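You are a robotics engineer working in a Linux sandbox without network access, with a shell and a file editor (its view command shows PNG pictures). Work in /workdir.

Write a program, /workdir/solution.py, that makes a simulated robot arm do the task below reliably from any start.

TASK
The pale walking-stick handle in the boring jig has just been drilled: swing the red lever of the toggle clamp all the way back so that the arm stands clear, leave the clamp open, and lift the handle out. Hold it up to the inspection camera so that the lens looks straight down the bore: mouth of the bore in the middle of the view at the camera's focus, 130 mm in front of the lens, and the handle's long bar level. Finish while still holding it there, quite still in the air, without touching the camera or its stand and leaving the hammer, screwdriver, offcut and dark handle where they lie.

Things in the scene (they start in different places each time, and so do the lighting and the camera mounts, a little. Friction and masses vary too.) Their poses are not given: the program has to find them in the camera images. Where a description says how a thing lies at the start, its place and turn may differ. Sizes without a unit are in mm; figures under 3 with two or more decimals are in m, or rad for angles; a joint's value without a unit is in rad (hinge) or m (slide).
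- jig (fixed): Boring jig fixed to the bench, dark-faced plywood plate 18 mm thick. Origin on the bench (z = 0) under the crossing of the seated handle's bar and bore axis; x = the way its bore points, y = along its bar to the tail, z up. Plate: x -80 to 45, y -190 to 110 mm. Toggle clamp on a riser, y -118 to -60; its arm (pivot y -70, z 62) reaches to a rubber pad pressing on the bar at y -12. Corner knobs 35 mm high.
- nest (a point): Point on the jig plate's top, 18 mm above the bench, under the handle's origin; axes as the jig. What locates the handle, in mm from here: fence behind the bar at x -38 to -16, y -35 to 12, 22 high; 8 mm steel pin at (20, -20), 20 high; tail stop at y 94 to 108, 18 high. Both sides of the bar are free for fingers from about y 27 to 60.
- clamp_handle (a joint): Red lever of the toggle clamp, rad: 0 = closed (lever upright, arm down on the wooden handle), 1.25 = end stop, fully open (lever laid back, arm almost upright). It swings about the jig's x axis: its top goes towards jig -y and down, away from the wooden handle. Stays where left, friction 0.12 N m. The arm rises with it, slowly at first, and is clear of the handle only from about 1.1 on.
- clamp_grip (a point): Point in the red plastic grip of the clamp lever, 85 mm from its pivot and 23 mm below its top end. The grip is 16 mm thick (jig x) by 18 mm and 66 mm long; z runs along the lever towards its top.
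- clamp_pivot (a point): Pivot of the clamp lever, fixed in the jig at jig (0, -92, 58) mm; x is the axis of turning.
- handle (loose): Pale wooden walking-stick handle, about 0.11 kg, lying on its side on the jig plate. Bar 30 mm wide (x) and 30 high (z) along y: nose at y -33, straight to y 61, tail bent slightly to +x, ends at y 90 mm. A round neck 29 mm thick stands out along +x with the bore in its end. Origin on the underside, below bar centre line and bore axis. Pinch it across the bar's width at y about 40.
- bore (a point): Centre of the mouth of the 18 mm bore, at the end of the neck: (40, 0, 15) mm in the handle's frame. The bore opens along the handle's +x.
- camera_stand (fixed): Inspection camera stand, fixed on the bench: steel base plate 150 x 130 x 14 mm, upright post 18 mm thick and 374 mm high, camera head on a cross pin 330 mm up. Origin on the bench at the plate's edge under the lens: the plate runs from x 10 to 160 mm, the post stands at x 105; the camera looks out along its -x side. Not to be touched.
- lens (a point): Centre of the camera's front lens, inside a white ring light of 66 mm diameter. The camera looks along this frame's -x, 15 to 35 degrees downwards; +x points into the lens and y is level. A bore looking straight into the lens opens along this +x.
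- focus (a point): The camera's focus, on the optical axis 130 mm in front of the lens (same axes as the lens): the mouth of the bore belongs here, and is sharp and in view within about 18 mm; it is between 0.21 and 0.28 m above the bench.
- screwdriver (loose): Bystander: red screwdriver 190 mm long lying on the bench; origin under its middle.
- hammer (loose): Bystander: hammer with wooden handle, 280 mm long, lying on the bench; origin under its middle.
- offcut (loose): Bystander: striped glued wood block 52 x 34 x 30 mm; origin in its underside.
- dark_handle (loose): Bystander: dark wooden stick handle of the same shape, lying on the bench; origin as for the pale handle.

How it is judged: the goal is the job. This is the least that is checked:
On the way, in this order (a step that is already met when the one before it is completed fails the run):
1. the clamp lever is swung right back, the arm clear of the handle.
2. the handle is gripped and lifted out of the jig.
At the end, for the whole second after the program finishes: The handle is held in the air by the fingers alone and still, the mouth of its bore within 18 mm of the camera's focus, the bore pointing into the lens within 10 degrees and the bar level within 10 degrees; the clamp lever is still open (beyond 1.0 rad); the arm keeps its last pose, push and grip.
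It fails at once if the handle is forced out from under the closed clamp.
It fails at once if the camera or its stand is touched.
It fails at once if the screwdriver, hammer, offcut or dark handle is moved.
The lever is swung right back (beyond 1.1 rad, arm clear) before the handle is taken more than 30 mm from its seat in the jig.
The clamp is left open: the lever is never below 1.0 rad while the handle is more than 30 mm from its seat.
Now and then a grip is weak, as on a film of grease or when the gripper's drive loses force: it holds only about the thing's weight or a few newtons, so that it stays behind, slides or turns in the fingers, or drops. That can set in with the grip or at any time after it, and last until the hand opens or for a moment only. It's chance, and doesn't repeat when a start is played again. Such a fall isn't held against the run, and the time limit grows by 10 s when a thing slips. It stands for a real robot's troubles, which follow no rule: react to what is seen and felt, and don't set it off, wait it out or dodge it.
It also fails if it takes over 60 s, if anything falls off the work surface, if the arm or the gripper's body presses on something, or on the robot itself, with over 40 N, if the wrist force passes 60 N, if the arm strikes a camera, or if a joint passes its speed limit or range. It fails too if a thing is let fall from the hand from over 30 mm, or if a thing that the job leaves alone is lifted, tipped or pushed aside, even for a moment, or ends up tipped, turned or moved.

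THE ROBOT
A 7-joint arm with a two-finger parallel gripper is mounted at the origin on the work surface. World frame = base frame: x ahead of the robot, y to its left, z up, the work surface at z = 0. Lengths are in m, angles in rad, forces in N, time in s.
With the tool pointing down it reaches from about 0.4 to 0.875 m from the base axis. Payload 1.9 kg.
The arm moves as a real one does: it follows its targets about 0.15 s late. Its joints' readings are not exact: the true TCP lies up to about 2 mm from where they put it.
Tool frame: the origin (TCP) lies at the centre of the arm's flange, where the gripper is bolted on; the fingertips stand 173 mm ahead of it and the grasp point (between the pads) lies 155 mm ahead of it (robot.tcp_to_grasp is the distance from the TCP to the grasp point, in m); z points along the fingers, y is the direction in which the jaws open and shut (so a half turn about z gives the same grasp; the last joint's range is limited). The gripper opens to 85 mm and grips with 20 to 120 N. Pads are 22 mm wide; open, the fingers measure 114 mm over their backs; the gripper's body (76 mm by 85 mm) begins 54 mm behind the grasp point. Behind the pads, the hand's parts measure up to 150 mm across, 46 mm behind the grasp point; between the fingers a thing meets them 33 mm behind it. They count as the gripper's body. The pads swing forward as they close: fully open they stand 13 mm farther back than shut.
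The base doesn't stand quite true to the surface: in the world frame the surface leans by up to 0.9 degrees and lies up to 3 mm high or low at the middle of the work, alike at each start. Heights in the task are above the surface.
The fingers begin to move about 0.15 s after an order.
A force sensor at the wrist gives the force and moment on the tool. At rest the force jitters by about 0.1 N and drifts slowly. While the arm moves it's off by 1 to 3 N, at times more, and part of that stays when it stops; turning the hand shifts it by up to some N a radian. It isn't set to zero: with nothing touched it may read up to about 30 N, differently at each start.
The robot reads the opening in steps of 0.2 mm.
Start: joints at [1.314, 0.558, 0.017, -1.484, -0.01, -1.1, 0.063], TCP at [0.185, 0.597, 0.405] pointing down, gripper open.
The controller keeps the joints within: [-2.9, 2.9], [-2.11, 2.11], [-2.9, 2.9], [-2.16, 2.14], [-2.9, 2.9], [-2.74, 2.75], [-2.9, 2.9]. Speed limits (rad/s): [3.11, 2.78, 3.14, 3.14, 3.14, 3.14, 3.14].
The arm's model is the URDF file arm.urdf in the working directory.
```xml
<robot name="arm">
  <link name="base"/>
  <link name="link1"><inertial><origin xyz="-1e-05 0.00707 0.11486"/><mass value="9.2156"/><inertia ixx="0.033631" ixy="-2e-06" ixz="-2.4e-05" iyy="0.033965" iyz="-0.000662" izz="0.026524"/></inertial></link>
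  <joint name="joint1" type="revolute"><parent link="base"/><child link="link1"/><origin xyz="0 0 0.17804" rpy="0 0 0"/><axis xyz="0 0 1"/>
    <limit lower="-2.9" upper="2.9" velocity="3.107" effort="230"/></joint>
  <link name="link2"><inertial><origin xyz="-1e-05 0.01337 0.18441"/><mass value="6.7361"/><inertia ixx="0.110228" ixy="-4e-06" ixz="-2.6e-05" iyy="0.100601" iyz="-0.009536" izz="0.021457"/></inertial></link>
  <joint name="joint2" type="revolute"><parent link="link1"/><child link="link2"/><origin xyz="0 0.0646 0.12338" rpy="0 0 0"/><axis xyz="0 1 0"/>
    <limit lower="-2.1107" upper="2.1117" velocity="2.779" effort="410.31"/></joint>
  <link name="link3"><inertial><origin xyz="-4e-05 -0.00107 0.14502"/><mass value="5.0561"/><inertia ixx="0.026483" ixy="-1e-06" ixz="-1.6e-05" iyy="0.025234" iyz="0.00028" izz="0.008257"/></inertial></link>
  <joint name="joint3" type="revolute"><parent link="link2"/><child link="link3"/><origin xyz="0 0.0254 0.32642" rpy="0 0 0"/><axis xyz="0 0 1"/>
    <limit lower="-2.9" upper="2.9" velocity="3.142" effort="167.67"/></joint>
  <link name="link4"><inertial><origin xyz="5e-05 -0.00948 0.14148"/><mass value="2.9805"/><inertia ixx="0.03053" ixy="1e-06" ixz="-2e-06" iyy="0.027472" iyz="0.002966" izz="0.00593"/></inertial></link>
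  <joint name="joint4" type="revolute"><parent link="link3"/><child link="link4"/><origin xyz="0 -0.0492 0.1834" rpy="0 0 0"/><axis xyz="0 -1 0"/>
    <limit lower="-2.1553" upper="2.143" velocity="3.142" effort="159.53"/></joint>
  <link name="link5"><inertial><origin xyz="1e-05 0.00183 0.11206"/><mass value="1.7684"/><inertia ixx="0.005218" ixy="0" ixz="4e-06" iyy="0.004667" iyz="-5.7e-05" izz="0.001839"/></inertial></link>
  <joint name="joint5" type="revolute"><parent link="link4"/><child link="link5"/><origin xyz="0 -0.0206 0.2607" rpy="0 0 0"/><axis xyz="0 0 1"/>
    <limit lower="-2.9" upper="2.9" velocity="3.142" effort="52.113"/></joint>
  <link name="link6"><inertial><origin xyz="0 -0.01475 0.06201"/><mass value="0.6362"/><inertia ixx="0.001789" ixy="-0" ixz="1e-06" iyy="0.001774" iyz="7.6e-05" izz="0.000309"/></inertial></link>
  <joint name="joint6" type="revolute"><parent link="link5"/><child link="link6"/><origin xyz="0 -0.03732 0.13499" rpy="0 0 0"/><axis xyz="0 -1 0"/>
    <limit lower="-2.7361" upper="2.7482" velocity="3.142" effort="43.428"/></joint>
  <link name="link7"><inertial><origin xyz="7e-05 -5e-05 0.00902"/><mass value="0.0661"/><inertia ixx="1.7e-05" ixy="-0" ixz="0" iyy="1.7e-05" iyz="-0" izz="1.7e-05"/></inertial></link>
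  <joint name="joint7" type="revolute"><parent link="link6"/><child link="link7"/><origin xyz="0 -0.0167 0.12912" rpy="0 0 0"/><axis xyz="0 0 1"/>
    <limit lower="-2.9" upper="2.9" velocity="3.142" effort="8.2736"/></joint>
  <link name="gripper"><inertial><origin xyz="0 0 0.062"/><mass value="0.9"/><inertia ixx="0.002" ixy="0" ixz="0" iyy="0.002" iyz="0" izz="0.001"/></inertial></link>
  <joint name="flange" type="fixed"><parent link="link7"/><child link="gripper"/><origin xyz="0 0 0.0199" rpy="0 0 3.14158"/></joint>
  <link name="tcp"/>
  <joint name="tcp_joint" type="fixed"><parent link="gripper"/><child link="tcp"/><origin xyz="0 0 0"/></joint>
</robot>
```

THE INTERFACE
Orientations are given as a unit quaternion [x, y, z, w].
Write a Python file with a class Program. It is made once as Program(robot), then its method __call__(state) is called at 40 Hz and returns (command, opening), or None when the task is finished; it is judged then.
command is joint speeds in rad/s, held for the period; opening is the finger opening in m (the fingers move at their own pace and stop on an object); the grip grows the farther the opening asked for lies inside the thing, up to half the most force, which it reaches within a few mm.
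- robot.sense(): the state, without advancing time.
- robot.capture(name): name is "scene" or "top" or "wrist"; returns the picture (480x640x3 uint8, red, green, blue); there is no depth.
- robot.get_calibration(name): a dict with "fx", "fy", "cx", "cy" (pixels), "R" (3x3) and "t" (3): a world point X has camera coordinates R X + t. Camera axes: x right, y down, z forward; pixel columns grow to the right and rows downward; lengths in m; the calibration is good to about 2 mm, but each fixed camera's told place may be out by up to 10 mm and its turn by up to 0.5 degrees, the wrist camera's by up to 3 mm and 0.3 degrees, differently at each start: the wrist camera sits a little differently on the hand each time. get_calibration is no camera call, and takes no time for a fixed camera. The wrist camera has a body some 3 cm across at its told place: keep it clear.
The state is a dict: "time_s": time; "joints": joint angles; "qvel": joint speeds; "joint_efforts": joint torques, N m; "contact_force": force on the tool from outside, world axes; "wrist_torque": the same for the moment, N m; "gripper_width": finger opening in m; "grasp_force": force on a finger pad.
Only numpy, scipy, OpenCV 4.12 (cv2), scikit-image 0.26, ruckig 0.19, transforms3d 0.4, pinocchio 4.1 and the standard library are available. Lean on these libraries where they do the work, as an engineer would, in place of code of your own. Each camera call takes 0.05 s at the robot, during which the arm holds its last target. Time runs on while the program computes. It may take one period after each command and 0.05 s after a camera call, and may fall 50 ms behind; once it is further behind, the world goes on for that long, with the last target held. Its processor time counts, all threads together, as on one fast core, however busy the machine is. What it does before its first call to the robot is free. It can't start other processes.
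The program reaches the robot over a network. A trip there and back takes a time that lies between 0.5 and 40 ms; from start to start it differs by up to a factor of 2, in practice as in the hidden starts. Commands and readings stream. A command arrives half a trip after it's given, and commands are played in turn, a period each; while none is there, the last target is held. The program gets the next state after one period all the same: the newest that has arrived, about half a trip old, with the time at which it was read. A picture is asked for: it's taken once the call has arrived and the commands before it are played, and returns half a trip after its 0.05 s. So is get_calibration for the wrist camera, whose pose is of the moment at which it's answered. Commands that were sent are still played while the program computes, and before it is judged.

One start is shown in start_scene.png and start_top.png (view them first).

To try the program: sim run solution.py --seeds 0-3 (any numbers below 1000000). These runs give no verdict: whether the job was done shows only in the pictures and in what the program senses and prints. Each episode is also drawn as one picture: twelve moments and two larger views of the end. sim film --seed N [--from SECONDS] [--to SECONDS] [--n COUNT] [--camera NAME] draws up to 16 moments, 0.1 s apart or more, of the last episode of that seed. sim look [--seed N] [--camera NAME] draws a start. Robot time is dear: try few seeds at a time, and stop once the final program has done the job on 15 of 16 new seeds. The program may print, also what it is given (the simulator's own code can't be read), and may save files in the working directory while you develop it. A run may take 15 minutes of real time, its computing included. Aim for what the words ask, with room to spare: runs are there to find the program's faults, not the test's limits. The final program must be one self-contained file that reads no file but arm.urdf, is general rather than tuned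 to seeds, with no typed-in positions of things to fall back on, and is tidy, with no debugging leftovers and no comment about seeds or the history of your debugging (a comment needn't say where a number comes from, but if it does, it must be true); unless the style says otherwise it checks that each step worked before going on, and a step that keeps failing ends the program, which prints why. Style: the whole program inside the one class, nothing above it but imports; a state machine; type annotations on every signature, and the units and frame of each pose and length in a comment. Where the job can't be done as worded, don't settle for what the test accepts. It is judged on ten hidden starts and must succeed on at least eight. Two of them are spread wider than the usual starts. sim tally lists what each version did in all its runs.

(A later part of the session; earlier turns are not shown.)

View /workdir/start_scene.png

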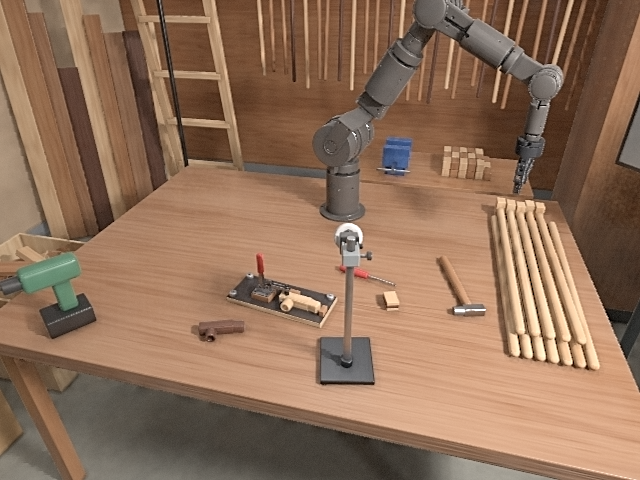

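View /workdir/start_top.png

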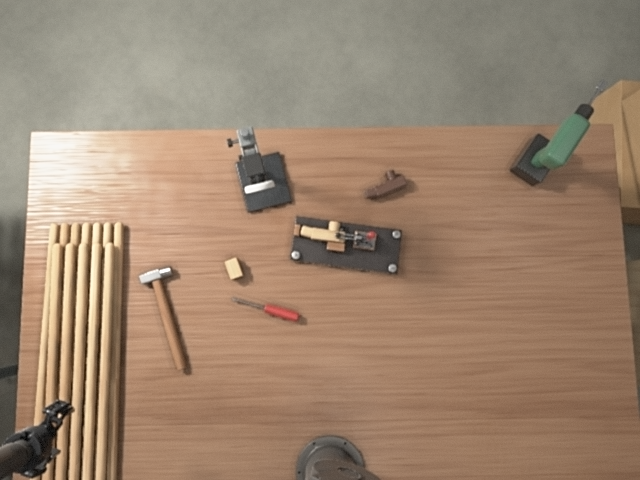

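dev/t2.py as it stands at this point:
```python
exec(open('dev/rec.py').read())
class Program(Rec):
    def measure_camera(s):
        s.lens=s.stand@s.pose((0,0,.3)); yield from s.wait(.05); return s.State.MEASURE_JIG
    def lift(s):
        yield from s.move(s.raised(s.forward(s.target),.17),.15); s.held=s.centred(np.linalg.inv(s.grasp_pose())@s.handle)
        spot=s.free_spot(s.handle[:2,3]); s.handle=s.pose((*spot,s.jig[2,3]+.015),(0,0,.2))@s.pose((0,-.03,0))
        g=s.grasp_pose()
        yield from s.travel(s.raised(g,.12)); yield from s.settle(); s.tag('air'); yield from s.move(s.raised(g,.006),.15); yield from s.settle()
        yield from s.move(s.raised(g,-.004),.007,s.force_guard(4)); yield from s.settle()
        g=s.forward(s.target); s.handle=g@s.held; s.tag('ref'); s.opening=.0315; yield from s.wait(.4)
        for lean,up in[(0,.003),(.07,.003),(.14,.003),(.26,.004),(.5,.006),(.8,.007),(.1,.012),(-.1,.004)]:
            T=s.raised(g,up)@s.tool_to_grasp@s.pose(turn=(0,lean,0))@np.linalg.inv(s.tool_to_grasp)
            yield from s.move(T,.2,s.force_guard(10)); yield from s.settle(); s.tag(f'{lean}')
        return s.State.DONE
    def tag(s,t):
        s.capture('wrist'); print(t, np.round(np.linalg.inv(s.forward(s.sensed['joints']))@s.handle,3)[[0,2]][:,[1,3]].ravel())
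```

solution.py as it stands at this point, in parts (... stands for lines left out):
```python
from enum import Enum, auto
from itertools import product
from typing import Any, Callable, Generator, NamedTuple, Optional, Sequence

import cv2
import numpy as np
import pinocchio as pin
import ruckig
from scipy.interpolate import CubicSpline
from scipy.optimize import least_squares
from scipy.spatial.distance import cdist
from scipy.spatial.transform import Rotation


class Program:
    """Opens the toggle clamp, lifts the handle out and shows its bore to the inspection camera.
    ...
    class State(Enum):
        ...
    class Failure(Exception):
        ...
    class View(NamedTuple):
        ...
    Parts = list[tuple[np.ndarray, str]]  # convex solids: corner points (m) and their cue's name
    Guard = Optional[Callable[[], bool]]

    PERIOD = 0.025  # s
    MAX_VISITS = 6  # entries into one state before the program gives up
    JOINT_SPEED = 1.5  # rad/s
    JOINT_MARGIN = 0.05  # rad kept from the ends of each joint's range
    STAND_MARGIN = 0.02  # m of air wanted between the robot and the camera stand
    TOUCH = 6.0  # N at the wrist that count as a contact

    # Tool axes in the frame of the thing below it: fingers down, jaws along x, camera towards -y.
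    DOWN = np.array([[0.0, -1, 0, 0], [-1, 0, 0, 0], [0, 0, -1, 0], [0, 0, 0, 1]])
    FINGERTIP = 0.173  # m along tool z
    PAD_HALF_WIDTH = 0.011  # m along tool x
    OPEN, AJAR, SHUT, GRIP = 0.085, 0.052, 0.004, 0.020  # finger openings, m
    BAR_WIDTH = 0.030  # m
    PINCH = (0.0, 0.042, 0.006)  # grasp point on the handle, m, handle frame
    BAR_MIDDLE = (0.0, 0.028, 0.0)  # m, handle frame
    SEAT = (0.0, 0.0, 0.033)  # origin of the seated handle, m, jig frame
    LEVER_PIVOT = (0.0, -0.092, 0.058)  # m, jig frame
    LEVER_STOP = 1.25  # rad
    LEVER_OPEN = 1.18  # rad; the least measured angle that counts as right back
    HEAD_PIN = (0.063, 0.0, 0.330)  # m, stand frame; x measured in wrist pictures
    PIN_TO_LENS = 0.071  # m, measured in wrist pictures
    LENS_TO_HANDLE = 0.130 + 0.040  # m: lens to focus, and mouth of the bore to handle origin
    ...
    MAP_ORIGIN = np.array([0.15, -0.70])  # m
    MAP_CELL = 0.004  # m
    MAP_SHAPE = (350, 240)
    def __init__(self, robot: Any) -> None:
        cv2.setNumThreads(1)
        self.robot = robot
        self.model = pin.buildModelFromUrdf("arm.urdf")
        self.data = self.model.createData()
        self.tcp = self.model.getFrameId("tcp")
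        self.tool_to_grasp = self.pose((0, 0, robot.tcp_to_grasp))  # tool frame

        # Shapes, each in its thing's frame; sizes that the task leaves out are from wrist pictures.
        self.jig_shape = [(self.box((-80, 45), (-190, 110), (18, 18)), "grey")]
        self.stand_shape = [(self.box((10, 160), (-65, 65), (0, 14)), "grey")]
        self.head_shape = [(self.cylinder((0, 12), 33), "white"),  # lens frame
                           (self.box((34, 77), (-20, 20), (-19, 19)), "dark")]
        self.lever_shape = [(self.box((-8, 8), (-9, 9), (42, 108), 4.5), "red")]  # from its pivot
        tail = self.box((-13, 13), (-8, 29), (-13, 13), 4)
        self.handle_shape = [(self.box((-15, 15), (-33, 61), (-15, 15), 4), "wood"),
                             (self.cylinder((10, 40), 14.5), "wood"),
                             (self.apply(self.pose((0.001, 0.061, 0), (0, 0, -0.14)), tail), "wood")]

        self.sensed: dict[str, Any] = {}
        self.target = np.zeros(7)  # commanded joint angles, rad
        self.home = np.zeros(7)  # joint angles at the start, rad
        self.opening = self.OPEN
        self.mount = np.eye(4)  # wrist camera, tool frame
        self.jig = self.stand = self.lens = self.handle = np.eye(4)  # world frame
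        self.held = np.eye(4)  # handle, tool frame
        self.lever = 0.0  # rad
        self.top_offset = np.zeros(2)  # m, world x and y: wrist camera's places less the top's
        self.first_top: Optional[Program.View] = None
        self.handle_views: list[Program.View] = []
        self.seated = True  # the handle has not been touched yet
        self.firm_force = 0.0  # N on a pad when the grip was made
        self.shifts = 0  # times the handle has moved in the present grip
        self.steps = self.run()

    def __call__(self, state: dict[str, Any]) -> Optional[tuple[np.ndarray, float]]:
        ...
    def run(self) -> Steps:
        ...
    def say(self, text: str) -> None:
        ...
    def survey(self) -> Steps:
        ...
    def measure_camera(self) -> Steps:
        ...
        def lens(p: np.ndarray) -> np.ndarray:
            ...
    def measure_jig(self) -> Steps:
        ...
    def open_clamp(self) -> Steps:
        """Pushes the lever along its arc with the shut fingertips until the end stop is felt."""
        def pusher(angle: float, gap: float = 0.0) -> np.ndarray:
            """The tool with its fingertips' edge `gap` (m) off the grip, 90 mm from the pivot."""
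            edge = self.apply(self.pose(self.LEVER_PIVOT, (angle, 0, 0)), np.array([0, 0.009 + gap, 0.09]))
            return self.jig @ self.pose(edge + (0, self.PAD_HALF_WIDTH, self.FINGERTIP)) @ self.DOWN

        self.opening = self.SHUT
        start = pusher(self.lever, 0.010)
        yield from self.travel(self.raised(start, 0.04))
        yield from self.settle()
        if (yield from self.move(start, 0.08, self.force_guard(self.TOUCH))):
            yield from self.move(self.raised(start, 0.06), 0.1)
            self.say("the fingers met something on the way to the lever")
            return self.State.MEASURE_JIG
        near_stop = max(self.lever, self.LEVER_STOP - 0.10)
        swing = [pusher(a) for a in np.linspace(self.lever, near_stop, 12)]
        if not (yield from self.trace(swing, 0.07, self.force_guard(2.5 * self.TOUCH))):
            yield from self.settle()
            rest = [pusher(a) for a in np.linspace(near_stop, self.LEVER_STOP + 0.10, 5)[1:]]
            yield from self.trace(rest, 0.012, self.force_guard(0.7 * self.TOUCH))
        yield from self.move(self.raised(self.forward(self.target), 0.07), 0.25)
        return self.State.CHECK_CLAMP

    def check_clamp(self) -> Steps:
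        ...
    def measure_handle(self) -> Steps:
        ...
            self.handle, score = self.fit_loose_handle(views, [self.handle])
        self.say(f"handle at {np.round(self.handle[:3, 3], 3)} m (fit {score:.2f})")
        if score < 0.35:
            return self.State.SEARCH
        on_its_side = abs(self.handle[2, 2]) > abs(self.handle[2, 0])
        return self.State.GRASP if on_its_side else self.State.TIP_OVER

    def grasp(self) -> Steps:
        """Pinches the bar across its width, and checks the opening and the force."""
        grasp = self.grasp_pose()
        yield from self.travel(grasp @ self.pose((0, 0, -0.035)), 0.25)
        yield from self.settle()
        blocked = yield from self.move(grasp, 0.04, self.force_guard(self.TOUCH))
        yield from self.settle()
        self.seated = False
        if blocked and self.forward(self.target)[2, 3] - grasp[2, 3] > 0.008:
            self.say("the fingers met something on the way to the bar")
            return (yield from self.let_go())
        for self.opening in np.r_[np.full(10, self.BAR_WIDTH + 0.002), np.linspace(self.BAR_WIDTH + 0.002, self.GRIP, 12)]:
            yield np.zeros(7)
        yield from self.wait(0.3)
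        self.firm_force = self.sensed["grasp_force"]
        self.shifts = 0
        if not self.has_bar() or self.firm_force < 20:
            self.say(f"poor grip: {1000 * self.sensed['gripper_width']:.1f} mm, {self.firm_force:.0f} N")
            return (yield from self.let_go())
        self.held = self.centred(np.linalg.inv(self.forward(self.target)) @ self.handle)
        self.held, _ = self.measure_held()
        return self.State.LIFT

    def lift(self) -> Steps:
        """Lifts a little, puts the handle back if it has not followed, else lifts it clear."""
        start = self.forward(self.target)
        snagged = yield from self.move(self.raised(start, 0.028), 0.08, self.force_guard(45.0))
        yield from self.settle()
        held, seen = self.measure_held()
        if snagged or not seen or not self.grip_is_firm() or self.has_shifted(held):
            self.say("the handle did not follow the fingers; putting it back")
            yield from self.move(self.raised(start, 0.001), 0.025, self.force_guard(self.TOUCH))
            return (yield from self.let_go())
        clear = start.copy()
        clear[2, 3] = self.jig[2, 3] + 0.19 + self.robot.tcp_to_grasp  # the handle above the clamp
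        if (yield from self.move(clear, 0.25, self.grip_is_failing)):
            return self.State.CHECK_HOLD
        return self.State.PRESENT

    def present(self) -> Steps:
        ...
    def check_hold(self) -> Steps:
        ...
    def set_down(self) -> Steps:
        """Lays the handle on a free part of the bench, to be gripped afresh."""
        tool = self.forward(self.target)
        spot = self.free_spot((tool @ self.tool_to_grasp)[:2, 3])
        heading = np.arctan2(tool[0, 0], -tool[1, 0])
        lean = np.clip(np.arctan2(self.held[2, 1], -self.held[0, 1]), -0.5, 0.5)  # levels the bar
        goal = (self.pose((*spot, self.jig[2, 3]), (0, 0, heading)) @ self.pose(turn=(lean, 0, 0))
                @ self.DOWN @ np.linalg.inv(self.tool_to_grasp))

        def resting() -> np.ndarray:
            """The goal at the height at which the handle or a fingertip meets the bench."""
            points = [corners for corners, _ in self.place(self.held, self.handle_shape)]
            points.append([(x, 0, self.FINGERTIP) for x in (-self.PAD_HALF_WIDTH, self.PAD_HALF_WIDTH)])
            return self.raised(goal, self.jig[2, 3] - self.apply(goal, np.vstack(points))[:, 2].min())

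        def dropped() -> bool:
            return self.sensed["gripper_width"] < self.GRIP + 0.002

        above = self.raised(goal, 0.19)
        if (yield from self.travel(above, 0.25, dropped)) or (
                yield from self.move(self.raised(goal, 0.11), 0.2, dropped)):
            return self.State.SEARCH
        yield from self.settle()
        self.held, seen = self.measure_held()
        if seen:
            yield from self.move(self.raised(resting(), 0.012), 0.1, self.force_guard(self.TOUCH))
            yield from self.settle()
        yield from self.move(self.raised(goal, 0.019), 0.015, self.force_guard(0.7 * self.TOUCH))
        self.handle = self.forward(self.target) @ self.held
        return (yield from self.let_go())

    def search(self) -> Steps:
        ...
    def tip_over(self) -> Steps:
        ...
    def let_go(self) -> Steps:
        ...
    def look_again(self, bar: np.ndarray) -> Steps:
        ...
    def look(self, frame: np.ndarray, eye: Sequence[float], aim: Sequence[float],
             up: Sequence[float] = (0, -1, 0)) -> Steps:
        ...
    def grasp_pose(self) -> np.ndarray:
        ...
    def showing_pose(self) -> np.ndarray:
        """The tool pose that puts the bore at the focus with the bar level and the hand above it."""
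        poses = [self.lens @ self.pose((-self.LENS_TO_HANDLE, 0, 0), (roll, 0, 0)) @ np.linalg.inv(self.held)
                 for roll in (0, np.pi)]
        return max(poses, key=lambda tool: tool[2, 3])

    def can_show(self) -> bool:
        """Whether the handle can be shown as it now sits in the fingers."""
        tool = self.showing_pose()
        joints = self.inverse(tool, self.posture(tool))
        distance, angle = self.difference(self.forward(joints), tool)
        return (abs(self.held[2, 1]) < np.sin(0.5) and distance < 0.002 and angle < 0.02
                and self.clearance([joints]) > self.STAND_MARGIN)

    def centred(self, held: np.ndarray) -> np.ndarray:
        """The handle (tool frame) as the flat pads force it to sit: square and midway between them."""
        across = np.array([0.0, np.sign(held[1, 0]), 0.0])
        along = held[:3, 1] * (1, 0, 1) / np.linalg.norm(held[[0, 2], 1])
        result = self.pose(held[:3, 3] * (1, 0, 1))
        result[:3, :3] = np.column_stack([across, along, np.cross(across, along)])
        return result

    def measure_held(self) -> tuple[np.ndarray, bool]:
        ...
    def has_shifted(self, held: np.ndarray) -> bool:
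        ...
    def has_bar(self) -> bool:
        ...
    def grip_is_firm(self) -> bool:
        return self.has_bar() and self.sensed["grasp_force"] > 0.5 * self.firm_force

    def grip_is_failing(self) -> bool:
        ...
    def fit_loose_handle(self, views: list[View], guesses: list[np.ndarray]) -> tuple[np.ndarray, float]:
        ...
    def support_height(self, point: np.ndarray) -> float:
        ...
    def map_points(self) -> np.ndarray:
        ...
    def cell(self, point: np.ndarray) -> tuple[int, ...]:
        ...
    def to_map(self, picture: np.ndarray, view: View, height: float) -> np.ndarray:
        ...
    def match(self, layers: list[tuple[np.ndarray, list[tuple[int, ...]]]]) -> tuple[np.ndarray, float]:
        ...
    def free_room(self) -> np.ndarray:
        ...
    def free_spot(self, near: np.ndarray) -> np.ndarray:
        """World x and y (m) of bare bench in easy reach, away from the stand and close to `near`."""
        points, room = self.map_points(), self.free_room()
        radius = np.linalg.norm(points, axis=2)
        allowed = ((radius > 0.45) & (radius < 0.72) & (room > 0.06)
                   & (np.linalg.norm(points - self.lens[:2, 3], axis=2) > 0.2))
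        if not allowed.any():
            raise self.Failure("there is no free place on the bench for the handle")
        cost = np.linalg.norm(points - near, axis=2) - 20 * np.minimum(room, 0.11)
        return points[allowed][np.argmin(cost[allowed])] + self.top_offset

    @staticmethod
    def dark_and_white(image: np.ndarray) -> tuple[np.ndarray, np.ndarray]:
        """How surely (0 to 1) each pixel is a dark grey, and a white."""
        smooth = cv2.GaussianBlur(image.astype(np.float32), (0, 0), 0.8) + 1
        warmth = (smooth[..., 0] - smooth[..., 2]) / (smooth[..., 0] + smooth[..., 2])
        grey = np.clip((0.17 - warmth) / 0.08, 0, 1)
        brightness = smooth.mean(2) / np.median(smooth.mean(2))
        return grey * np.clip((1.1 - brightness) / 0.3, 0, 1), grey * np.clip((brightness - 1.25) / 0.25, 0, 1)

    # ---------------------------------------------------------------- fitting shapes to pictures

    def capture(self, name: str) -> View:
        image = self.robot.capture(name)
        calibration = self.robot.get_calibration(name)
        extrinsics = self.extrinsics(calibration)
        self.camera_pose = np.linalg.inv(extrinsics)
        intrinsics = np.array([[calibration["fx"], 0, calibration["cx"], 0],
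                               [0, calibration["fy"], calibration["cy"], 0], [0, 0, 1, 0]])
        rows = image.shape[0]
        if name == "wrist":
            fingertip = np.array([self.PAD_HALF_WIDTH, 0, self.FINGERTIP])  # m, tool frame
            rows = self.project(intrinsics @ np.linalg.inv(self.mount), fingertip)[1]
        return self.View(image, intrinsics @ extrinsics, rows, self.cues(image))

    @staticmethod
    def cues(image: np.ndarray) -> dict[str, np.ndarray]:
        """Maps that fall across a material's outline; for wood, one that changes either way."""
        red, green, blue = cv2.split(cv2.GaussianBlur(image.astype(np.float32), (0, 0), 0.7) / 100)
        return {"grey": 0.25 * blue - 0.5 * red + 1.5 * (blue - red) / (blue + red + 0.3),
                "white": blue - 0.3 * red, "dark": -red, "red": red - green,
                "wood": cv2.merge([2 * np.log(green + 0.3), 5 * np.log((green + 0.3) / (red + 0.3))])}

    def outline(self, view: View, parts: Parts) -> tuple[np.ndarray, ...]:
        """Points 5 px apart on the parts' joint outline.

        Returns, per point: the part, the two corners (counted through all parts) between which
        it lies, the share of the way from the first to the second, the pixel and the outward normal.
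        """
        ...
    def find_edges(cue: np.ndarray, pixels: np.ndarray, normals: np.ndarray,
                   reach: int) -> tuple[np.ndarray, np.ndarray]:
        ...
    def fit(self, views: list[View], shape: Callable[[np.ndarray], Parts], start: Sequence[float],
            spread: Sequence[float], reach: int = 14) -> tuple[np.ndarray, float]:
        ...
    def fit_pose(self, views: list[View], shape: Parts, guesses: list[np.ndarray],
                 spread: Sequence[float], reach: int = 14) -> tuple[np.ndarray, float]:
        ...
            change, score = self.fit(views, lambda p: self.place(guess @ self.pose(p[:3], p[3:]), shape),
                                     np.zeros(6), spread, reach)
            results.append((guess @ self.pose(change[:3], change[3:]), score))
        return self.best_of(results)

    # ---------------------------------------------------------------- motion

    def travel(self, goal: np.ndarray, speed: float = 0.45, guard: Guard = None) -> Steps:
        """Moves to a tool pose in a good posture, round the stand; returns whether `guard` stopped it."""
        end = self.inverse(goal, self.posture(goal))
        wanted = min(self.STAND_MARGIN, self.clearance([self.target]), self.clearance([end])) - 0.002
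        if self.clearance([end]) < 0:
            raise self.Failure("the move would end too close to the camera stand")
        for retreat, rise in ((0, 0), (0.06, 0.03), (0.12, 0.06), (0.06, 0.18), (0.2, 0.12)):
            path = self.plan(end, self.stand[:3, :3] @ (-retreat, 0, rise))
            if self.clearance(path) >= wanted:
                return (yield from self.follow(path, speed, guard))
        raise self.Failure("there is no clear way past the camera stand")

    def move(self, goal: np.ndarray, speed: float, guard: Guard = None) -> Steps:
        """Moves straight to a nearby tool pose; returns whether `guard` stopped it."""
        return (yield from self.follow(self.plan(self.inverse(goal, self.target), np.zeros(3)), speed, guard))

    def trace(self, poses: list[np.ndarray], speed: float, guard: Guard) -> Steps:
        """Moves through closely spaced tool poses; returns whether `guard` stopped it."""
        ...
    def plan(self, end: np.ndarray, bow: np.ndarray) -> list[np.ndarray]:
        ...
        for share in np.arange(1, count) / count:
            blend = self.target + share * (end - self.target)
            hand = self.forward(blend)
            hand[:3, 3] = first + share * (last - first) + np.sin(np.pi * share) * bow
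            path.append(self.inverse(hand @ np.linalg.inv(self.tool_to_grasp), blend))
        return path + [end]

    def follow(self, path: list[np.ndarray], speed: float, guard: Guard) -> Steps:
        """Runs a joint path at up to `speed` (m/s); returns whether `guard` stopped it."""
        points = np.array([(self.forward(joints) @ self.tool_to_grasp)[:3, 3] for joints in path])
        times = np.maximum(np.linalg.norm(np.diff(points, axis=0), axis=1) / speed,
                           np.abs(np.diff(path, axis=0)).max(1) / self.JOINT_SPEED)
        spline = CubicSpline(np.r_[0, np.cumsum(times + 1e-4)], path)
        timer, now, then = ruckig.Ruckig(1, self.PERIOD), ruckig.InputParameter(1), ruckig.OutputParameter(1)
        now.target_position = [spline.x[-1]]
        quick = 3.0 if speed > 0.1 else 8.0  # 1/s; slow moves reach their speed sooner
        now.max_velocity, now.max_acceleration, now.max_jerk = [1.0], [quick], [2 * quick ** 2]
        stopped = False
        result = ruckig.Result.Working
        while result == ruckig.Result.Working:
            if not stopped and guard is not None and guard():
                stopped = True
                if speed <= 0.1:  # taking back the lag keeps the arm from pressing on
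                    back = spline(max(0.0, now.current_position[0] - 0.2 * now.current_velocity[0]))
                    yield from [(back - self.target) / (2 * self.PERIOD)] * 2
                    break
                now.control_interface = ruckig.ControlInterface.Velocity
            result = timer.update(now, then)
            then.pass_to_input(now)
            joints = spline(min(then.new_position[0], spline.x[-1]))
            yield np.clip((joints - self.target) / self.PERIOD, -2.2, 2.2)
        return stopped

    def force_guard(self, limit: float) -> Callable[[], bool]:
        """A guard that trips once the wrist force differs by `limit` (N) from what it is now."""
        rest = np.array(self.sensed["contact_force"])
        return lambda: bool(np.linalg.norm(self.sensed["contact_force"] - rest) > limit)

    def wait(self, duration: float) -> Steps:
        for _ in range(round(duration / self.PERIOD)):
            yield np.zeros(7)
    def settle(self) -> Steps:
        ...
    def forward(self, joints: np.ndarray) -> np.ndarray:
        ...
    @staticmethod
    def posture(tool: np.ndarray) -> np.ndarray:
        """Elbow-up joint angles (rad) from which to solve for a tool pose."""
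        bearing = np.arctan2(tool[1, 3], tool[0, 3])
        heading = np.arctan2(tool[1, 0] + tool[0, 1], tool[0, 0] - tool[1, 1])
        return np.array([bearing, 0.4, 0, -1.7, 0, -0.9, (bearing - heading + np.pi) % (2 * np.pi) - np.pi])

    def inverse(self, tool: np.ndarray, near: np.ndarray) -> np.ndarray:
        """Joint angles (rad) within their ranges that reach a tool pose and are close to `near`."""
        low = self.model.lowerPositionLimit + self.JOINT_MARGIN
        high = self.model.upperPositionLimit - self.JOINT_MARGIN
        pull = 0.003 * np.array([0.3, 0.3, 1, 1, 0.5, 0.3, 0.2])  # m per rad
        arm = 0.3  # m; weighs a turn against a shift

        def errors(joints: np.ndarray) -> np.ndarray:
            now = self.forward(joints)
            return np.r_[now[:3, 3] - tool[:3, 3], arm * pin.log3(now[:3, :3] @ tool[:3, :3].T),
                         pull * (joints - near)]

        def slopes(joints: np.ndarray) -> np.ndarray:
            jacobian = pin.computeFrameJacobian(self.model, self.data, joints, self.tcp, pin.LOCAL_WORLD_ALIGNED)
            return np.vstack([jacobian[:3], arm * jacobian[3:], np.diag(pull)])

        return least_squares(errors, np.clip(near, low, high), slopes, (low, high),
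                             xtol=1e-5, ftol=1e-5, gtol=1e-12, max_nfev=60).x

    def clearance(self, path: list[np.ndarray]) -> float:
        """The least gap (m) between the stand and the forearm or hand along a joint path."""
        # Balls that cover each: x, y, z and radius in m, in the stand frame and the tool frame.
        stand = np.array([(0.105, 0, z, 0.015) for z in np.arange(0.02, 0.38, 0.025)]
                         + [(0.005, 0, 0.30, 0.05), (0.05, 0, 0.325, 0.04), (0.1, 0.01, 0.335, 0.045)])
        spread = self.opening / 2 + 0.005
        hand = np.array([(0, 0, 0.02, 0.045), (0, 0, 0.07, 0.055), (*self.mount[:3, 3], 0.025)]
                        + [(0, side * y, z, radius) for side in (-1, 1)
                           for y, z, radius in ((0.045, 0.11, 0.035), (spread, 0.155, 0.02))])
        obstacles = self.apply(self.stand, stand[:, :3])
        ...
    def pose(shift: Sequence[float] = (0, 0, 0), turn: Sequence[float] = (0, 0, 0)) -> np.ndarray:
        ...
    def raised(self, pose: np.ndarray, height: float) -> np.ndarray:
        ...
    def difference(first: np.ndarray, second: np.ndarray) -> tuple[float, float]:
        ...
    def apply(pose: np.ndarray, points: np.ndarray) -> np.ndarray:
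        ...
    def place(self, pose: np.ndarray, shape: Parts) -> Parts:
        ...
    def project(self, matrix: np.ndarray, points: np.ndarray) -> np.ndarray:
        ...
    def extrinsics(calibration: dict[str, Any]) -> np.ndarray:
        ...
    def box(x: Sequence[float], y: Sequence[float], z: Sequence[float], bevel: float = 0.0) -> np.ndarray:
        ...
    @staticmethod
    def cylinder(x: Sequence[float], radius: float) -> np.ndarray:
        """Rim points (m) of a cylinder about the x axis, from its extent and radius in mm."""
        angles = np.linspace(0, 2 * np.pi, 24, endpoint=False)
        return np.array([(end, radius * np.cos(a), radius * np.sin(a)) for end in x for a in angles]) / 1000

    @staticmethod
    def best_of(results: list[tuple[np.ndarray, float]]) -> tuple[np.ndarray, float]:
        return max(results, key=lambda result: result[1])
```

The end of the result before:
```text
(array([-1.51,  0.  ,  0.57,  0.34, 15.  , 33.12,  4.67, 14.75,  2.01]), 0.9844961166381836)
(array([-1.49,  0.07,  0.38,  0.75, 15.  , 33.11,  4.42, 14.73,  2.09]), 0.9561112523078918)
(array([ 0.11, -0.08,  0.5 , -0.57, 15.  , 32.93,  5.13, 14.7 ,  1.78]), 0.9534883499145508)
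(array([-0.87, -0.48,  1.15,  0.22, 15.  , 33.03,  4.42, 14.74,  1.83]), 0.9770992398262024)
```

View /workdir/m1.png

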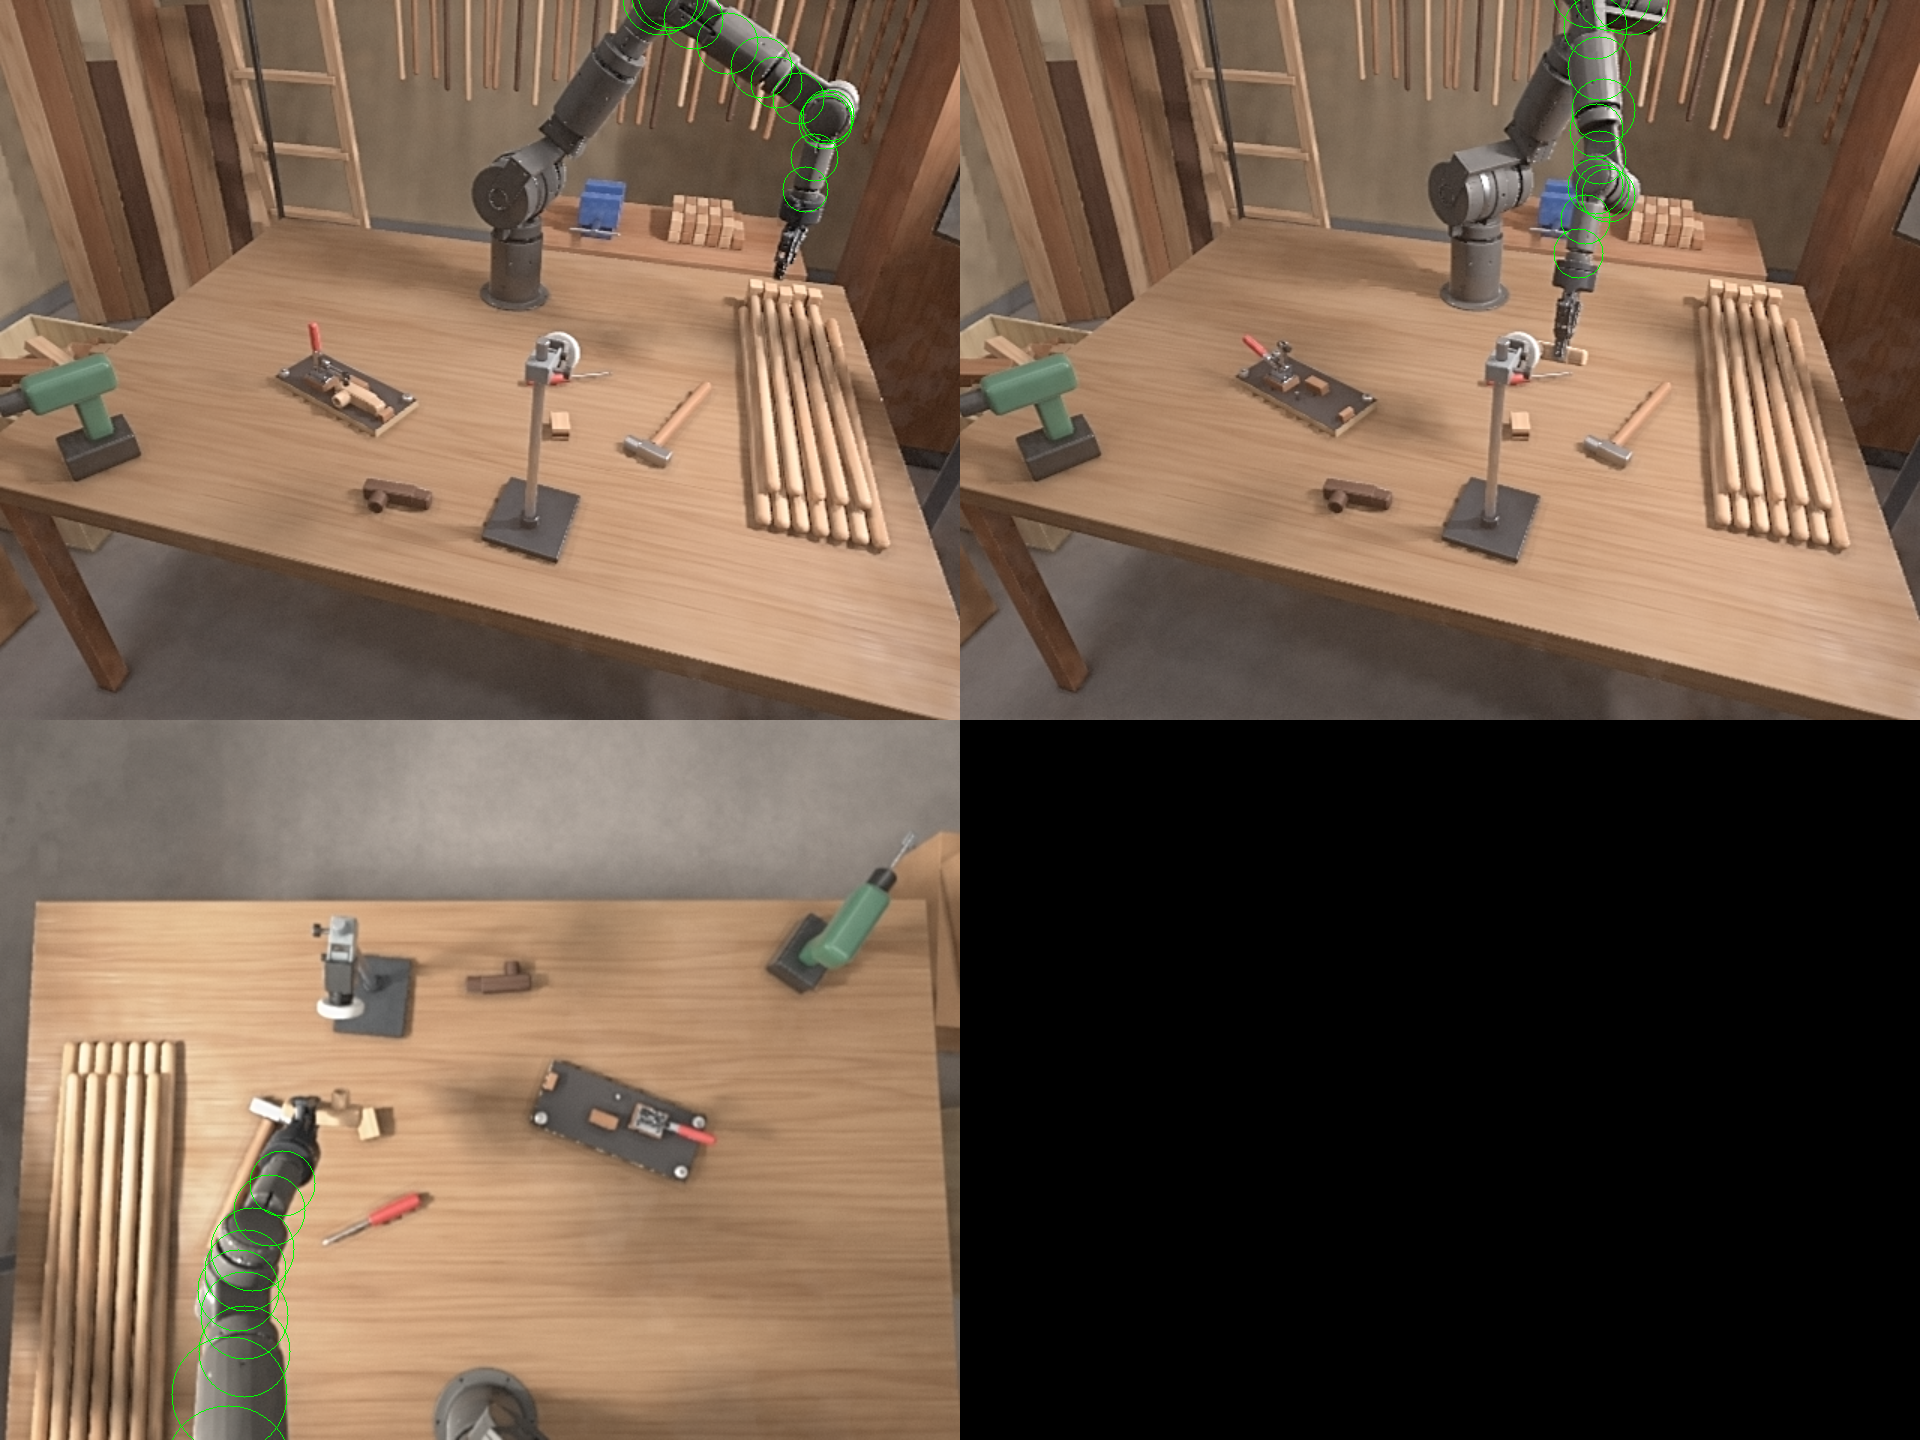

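```bash
cd /workdir; cat > dev/ed.py <<'E'
import re
s=open('solution.py').read()
def rep(a,b,n=1):
    global s
    assert s.count(a)>=1,a
    assert n==0 or s.count(a)==n,(a,s.count(a))
    s=s.replace(a,b)
def method(name,text):
    global s
    m=re.search(r'(    @staticmethod\n)?    def '+name+r'\(.*?(?=\n    (def |@static|# ---)|\Z)',s,re.S); assert m,name
    s=s[:m.start()]+text.strip('\n')+'\n'+s[m.end():]
def save(): open('solution.py','w').write(s)
E
python - <<'E'
exec(open('dev/ed.py').read())
rep('''    STAND_MARGIN = 0.02  # m of air wanted between the robot and the camera stand
''','''    STAND_MARGIN = 0.035  # m of air wanted between the robot and the camera stand
    FIRM = 45.0  # N on a pad; a sound grip gives about 60
    CREEP = 0.008  # m/s, for moves that are to end in a contact
''')
rep("PINCH = (0.0, 0.042, 0.006)","PINCH = (0.0, 0.040, 0.006)")
rep('''        tail = self.box((-13, 13), (-8, 29), (-13, 13), 4)
        self.handle_shape = [(self.box((-15, 15), (-33, 61), (-15, 15), 4), "wood"),
                             (self.cylinder((10, 40), 14.5), "wood"),
                             (self.apply(self.pose((0.001, 0.061, 0), (0, 0, -0.14)), tail), "wood")]
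''','''        neck = np.vstack([self.cylinder((10, 38), 14.6), self.cylinder((40,), 12.7)])
        tail = self.apply(self.pose((0.001, 0.061, 0), (0, 0, -0.14)), self.box((-13, 13), (-8, 29), (-13, 13), 4.5))
        self.handle_shape = [(self.box((-15, 15), (-33, 61), (-15, 15), 4.5), "wood"), (neck, "wood"), (tail, "wood")]

        # Balls that cover the stand (stand frame) and the robot (frames of joints 4 to 7): x, y, z
        # and radius in m. The wrist's motor housing stands out along the axis of joint 6.
        self.stand_balls = np.array([(0.105, 0, z, 0.015) for z in np.arange(0.02, 0.38, 0.025)]
                                    + [(0.003, 0, 0.30, 0.045), (0.05, 0, 0.325, 0.035), (0.1, 0.01, 0.335, 0.045)])
        self.arm_balls = {
            4: np.array([(0, y, 0, 0.075) for y in (0, 0.05, 0.1)] + [(0, 0, z, 0.06) for z in (0.08, 0.16, 0.24)]),
            5: np.array([(0, 0, z, 0.05) for z in (0.02, 0.07)]),
            6: np.array([(0, y, 0, 0.05) for y in (0, 0.035, 0.07)] + [(0, -0.015, 0.06, 0.045)]),
            7: np.array([(0, 0, 0, 0.045), (0, 0, 0.045, 0.05), (0, 0, 0.09, 0.055)]
                        + [(0, side * y, z, radius) for side in (-1, 1)
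                           for y, z, radius in ((0.045, 0.13, 0.035), (0.04, 0.175, 0.025))])}
''')
rep('(42, 108), 4.5)','(42, 108), 6)')
rep('''        self.firm_force = 0.0  # N on a pad when the grip was made
''','')
rep('''        self.held = np.eye(4)  # handle, tool frame
''','''        self.held = np.eye(4)  # handle as the wrist camera sees it, tool frame
''')
method('box','''
    @staticmethod
    def box(x: Sequence[float], y: Sequence[float], z: Sequence[float], radius: float = 0.0) -> np.ndarray:
        """Corners (m) of a box with rounded edges, from its extents and edge radius in mm."""
        corners = np.array(list(product(x, y, z)), float)
        outward = np.sign(corners - corners.mean(0))
        normals = [np.divide(n, np.linalg.norm(n)) for n in product((0, 1), repeat=3) if any(n)]
        return np.unique(np.vstack([corners + radius * outward * (n - 1) for n in normals]), axis=0) / 1000
''')
method('clearance','''
    def clearance(self, joints: np.ndarray) -> float:
        """The least gap (m) between the stand and the forearm, hand or wrist camera."""
        camera = (self.forward(joints) @ self.mount)[:3, 3]
        centres = [self.apply(self.data.oMi[joint].homogeneous, balls[:, :3]) for joint, balls in self.arm_balls.items()]
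        radii = np.concatenate([balls[:, 3] for balls in self.arm_balls.values()] + [[0.025]])
        distances = cdist(np.vstack(centres + [camera]), self.apply(self.stand, self.stand_balls[:, :3]))
        return float((distances - radii[:, None] - self.stand_balls[:, 3]).min())
''')
method('inverse','''
    def inverse(self, tool: np.ndarray, near: np.ndarray) -> np.ndarray:
        """Joint angles (rad) for a tool pose; the spare freedom keeps them by `near` and off the stand."""
        low = self.model.lowerPositionLimit + self.JOINT_MARGIN
        high = self.model.upperPositionLimit - self.JOINT_MARGIN
        pull = 0.003 * np.array([0.3, 0.3, 1, 1, 0.5, 0.3, 0.2])  # m per rad
        lever = 0.3  # m; weighs a turn against a shift

        def crowding(joints: np.ndarray) -> float:
            return 0.1 * max(0.0, self.STAND_MARGIN - self.clearance(joints))

        def errors(joints: np.ndarray) -> np.ndarray:
            now = self.forward(joints)
            return np.r_[now[:3, 3] - tool[:3, 3], lever * pin.log3(now[:3, :3] @ tool[:3, :3].T),
                         pull * (joints - near), crowding(joints)]

        def slopes(joints: np.ndarray) -> np.ndarray:
            push = approx_fprime(joints, crowding, 1e-5) if crowding(joints) else np.zeros(7)
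            jacobian = pin.computeFrameJacobian(self.model, self.data, joints, self.tcp, pin.LOCAL_WORLD_ALIGNED)
            return np.vstack([jacobian[:3], lever * jacobian[3:], np.diag(pull), push])

        return least_squares(errors, np.clip(near, low, high), slopes, (low, high),
                             xtol=1e-5, ftol=1e-4, gtol=1e-12, max_nfev=60).x
''')
rep("import least_squares","import approx_fprime, least_squares")
method('travel','''
    def travel(self, goal: np.ndarray, speed: float = 0.45, guard: Guard = None) -> Steps:
        """Moves to a tool pose in a good posture, round the stand; returns whether `guard` stopped it."""
        end = self.inverse(goal, self.posture(goal))
        wanted = 0.8 * min(self.STAND_MARGIN, self.clearance(self.target), self.clearance(end))
        paths = []
        for retreat, rise in ((0, 0), (0.06, 0.03), (0.12, 0.06), (0.06, 0.18), (0.2, 0.12)):  # m
            path = self.plan(end, self.stand[:3, :3] @ (-retreat, 0, rise))
            paths.append((path, min(map(self.clearance, path))))
            if paths[-1][1] > wanted:
                break
        return (yield from self.follow(self.best_of(paths)[0], speed, guard))
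''')
method('follow','''
    def follow(self, path: list[np.ndarray], speed: float, guard: Guard) -> Steps:
        """Runs a joint path at up to `speed` (m/s); returns whether `guard` stopped it."""
        points = np.array([(self.forward(joints) @ self.tool_to_grasp)[:3, 3] for joints in path])
        times = np.maximum(np.linalg.norm(np.diff(points, axis=0), axis=1) / speed,
                           np.abs(np.diff(path, axis=0)).max(1) / self.JOINT_SPEED)
        spline = CubicSpline(np.r_[0, np.cumsum(times + 1e-4)], path)
        if min(map(self.clearance, spline(np.linspace(0, spline.x[-1], 3 * len(path))))) < 0:
            raise self.Failure("the arm would come too close to the camera stand")
        timer, now, then = ruckig.Ruckig(1, self.PERIOD), ruckig.InputParameter(1), ruckig.OutputParameter(1)
        now.target_position = [spline.x[-1]]
        pace = 3.0 if speed > 0.05 else 8.0  # 1/s; slow moves reach their speed sooner
        now.max_velocity, now.max_acceleration, now.max_jerk = [1.0], [pace], [2 * pace ** 2]
        stopped = False
        result = ruckig.Result.Working
        while result == ruckig.Result.Working:
            if not stopped and guard is not None and guard():
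                stopped = True
                if speed <= 0.1:  # backing the target past the arm's lag takes the pressure off
                    back = spline(max(0.0, now.current_position[0] - 0.32 * now.current_velocity[0]))
                    yield from [np.clip((back - self.target) / (2 * self.PERIOD), -1, 1)] * 2
                    break
                now.control_interface = ruckig.ControlInterface.Velocity
            result = timer.update(now, then)
            then.pass_to_input(now)
            joints = spline(min(then.new_position[0], spline.x[-1]))
            yield np.clip((joints - self.target) / self.PERIOD, -2.2, 2.2)
        return stopped
''')
rep("def best_of(results: list[tuple[np.ndarray, float]]) -> tuple[np.ndarray, float]:","def best_of(results: list[tuple[Any, float]]) -> tuple[Any, float]:")
rep("and self.clearance([joints]) > self.STAND_MARGIN)","and self.clearance(joints) > 0.015)")
rep("self.trace(rest, 0.012,","self.trace(rest, 1.5 * self.CREEP,")
rep("(self.forward(self.target), 0.07), 0.25)","(self.forward(self.target), 0.07), 0.15)")
method('grasp','''
    def grasp(self) -> Steps:
        """Pinches the bar across its width, and checks the opening and the force."""
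        grasp = self.grasp_pose()
        yield from self.travel(grasp @ self.pose((0, 0, -0.032)), 0.25)
        yield from self.settle()
        blocked = yield from self.move(grasp, 0.04 if self.seated else 0.015, self.force_guard(self.TOUCH))
        yield from self.settle()
        self.seated = False
        if blocked and self.forward(self.target)[2, 3] - grasp[2, 3] > 0.010:
            self.say("the fingers met something on the way to the bar")
            return (yield from self.let_go())
        self.held = self.squared(np.linalg.inv(self.forward(self.target)) @ self.handle)
        self.opening = self.BAR_WIDTH + 0.001
        yield from self.wait(0.3)
        while self.sensed["grasp_force"] < 3 and self.opening > self.BAR_WIDTH - 0.002:
            self.opening -= 0.0001
            yield np.zeros(7)
        # The pads swing forward as they squeeze: the hand rises so as not to press the handle down.
        yield from self.move(self.raised(self.forward(self.target), 0.002), 0.02)
        self.opening = self.GRIP
        yield from self.wait(0.35)
        self.shifts = 0
        if not self.grip_is_firm():
            self.say(f"poor grip: {1000 * self.sensed['gripper_width']:.1f} mm, {self.sensed['grasp_force']:.0f} N")
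            return (yield from self.let_go())
        self.held, _ = self.fit_pose([self.hand_view()], self.handle_shape[:2], [self.held],
                                     (0.002, 0.003, 0.002, 0.004, 0.01, 0.01), 10)
        return self.State.LIFT
''')
rep("self.force_guard(45.0))","self.force_guard(25.0))")
rep("""            yield from self.move(self.raised(start, 0.001), 0.025, self.force_guard(self.TOUCH))
""","""            yield from self.move(start, 1.5 * self.CREEP, self.force_guard(self.TOUCH))
""")
rep("self.raised(resting(), 0.012), 0.1,","self.raised(resting(), 0.008), 0.1,")
rep("self.raised(goal, 0.019), 0.015,","self.raised(goal, 0.019), self.CREEP,")
rep("self.lens[:2, 3], axis=2) > 0.2))","self.lens[:2, 3], axis=2) > 0.25))")
rep("@ np.linalg.inv(self.held)\n                 for roll","@ np.linalg.inv(self.squared(self.held))\n                 for roll")
rep("def centred(","def squared(")
method('measure_held','''
    def hand_view(self) -> View:
        """A wrist view whose matrix takes points in the tool frame, used down to the knuckles."""
        view = self.capture("wrist")
        matrix = self.intrinsics @ np.linalg.inv(self.mount)
        return view._replace(matrix=matrix, rows=self.project(matrix, np.array([-0.035, 0, 0.15]))[1])

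    def measure_held(self) -> tuple[np.ndarray, bool]:
        """The handle in the tool frame, and whether it was seen; it may have slid or turned."""
        return self.fit_held(self.hand_view())

    def fit_held(self, view: View) -> tuple[np.ndarray, bool]:
        def slipped(p: np.ndarray) -> np.ndarray:
            """The handle after a slide along tool x and z (m) and a turn between the pads (rad)."""
            return (self.tool_to_grasp @ self.pose((p[0], 0, p[1]), (0, -p[2], 0))
                    @ np.linalg.inv(self.tool_to_grasp) @ self.held)

        def shape(p: np.ndarray) -> Program.Parts:
            return self.place(slipped(p), self.handle_shape[:2])

        same, same_score = self.fit([view], shape, (0, 0, 0), (0.0005, 0.0005, 0.005), 3)
        other, other_score = self.best_of([self.fit([view], shape, (0, slide, turn), (0.005, 0.004, 0.1), 10)
                                           for turn, slide in product(np.arange(-0.3, 1.5, 0.15), (0, 0.01))])
        self.debug = (same, same_score, other, other_score)
        slip, score = (other, other_score) if other_score > same_score + 0.08 else (same, same_score)
        return (slipped(slip), True) if score > 0.3 else (self.held, False)
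''')
rep("""        self.camera_pose = np.linalg.inv(extrinsics)
        intrinsics =""","""        self.camera_pose = np.linalg.inv(extrinsics)
        self.intrinsics = intrinsics =""")
rep('''self.sensed["grasp_force"] > 0.5 * self.firm_force''','''self.sensed["grasp_force"] > self.FIRM''')
save()
E
cat > dev/t2.py <<'E'
exec(open('dev/rec.py').read())
class Program(Rec):
    def measure_camera(s):
        s.lens=s.stand@s.pose((0,0,.3)); yield from s.wait(.05); return s.State.MEASURE_JIG
    def present(s):
        spot=s.free_spot(np.array([.55,-.45])); s.handle=s.pose((*spot,s.jig[2,3]+.015),(0,0,0))@s.pose((0,-.03,0))
        g=s.grasp_pose()
        yield from s.travel(s.raised(g,.19)); yield from s.settle(); s.tag('air'); yield from s.move(s.raised(g,.008),.15); yield from s.settle()
        if not s.grip_is_firm(): return s.State.DONE
        yield from s.move(s.raised(g,-.004),.007,s.force_guard(4)); yield from s.settle()
        g=s.forward(s.target); s.handle=g@s.squared(s.held); s.tag('ref'); s.opening=.0315; yield from s.wait(.4)
        for lean,up in[(0,.003),(.07,.003),(.14,.003),(.26,.004),(.5,.006),(.75,.007),(.1,.012),(-.1,.004)]:
            T=s.raised(g,up)@s.tool_to_grasp@s.pose(turn=(0,lean,0))@np.linalg.inv(s.tool_to_grasp)
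            yield from s.move(T,.2,s.force_guard(10)); yield from s.settle(); s.tag(f'{lean}')
        return s.State.DONE
    def tag(s,t):
        s.capture('wrist')
E
python - <<'E'
exec(open('dev/off.py').read())
d='runs/19614_408.98';L=log(d);S=shots(d);P.stand=S[-1]['stand'];P.mount=S[-1]['mount']
print([round(1e3*P.clearance(l['joints']),1) for l in L[-30::3]])
E
```

```text
[1.7, -3.4, -7.1, -8.7, -9.0, -8.9, -8.8, -8.8, -9.3, -12.1]
```

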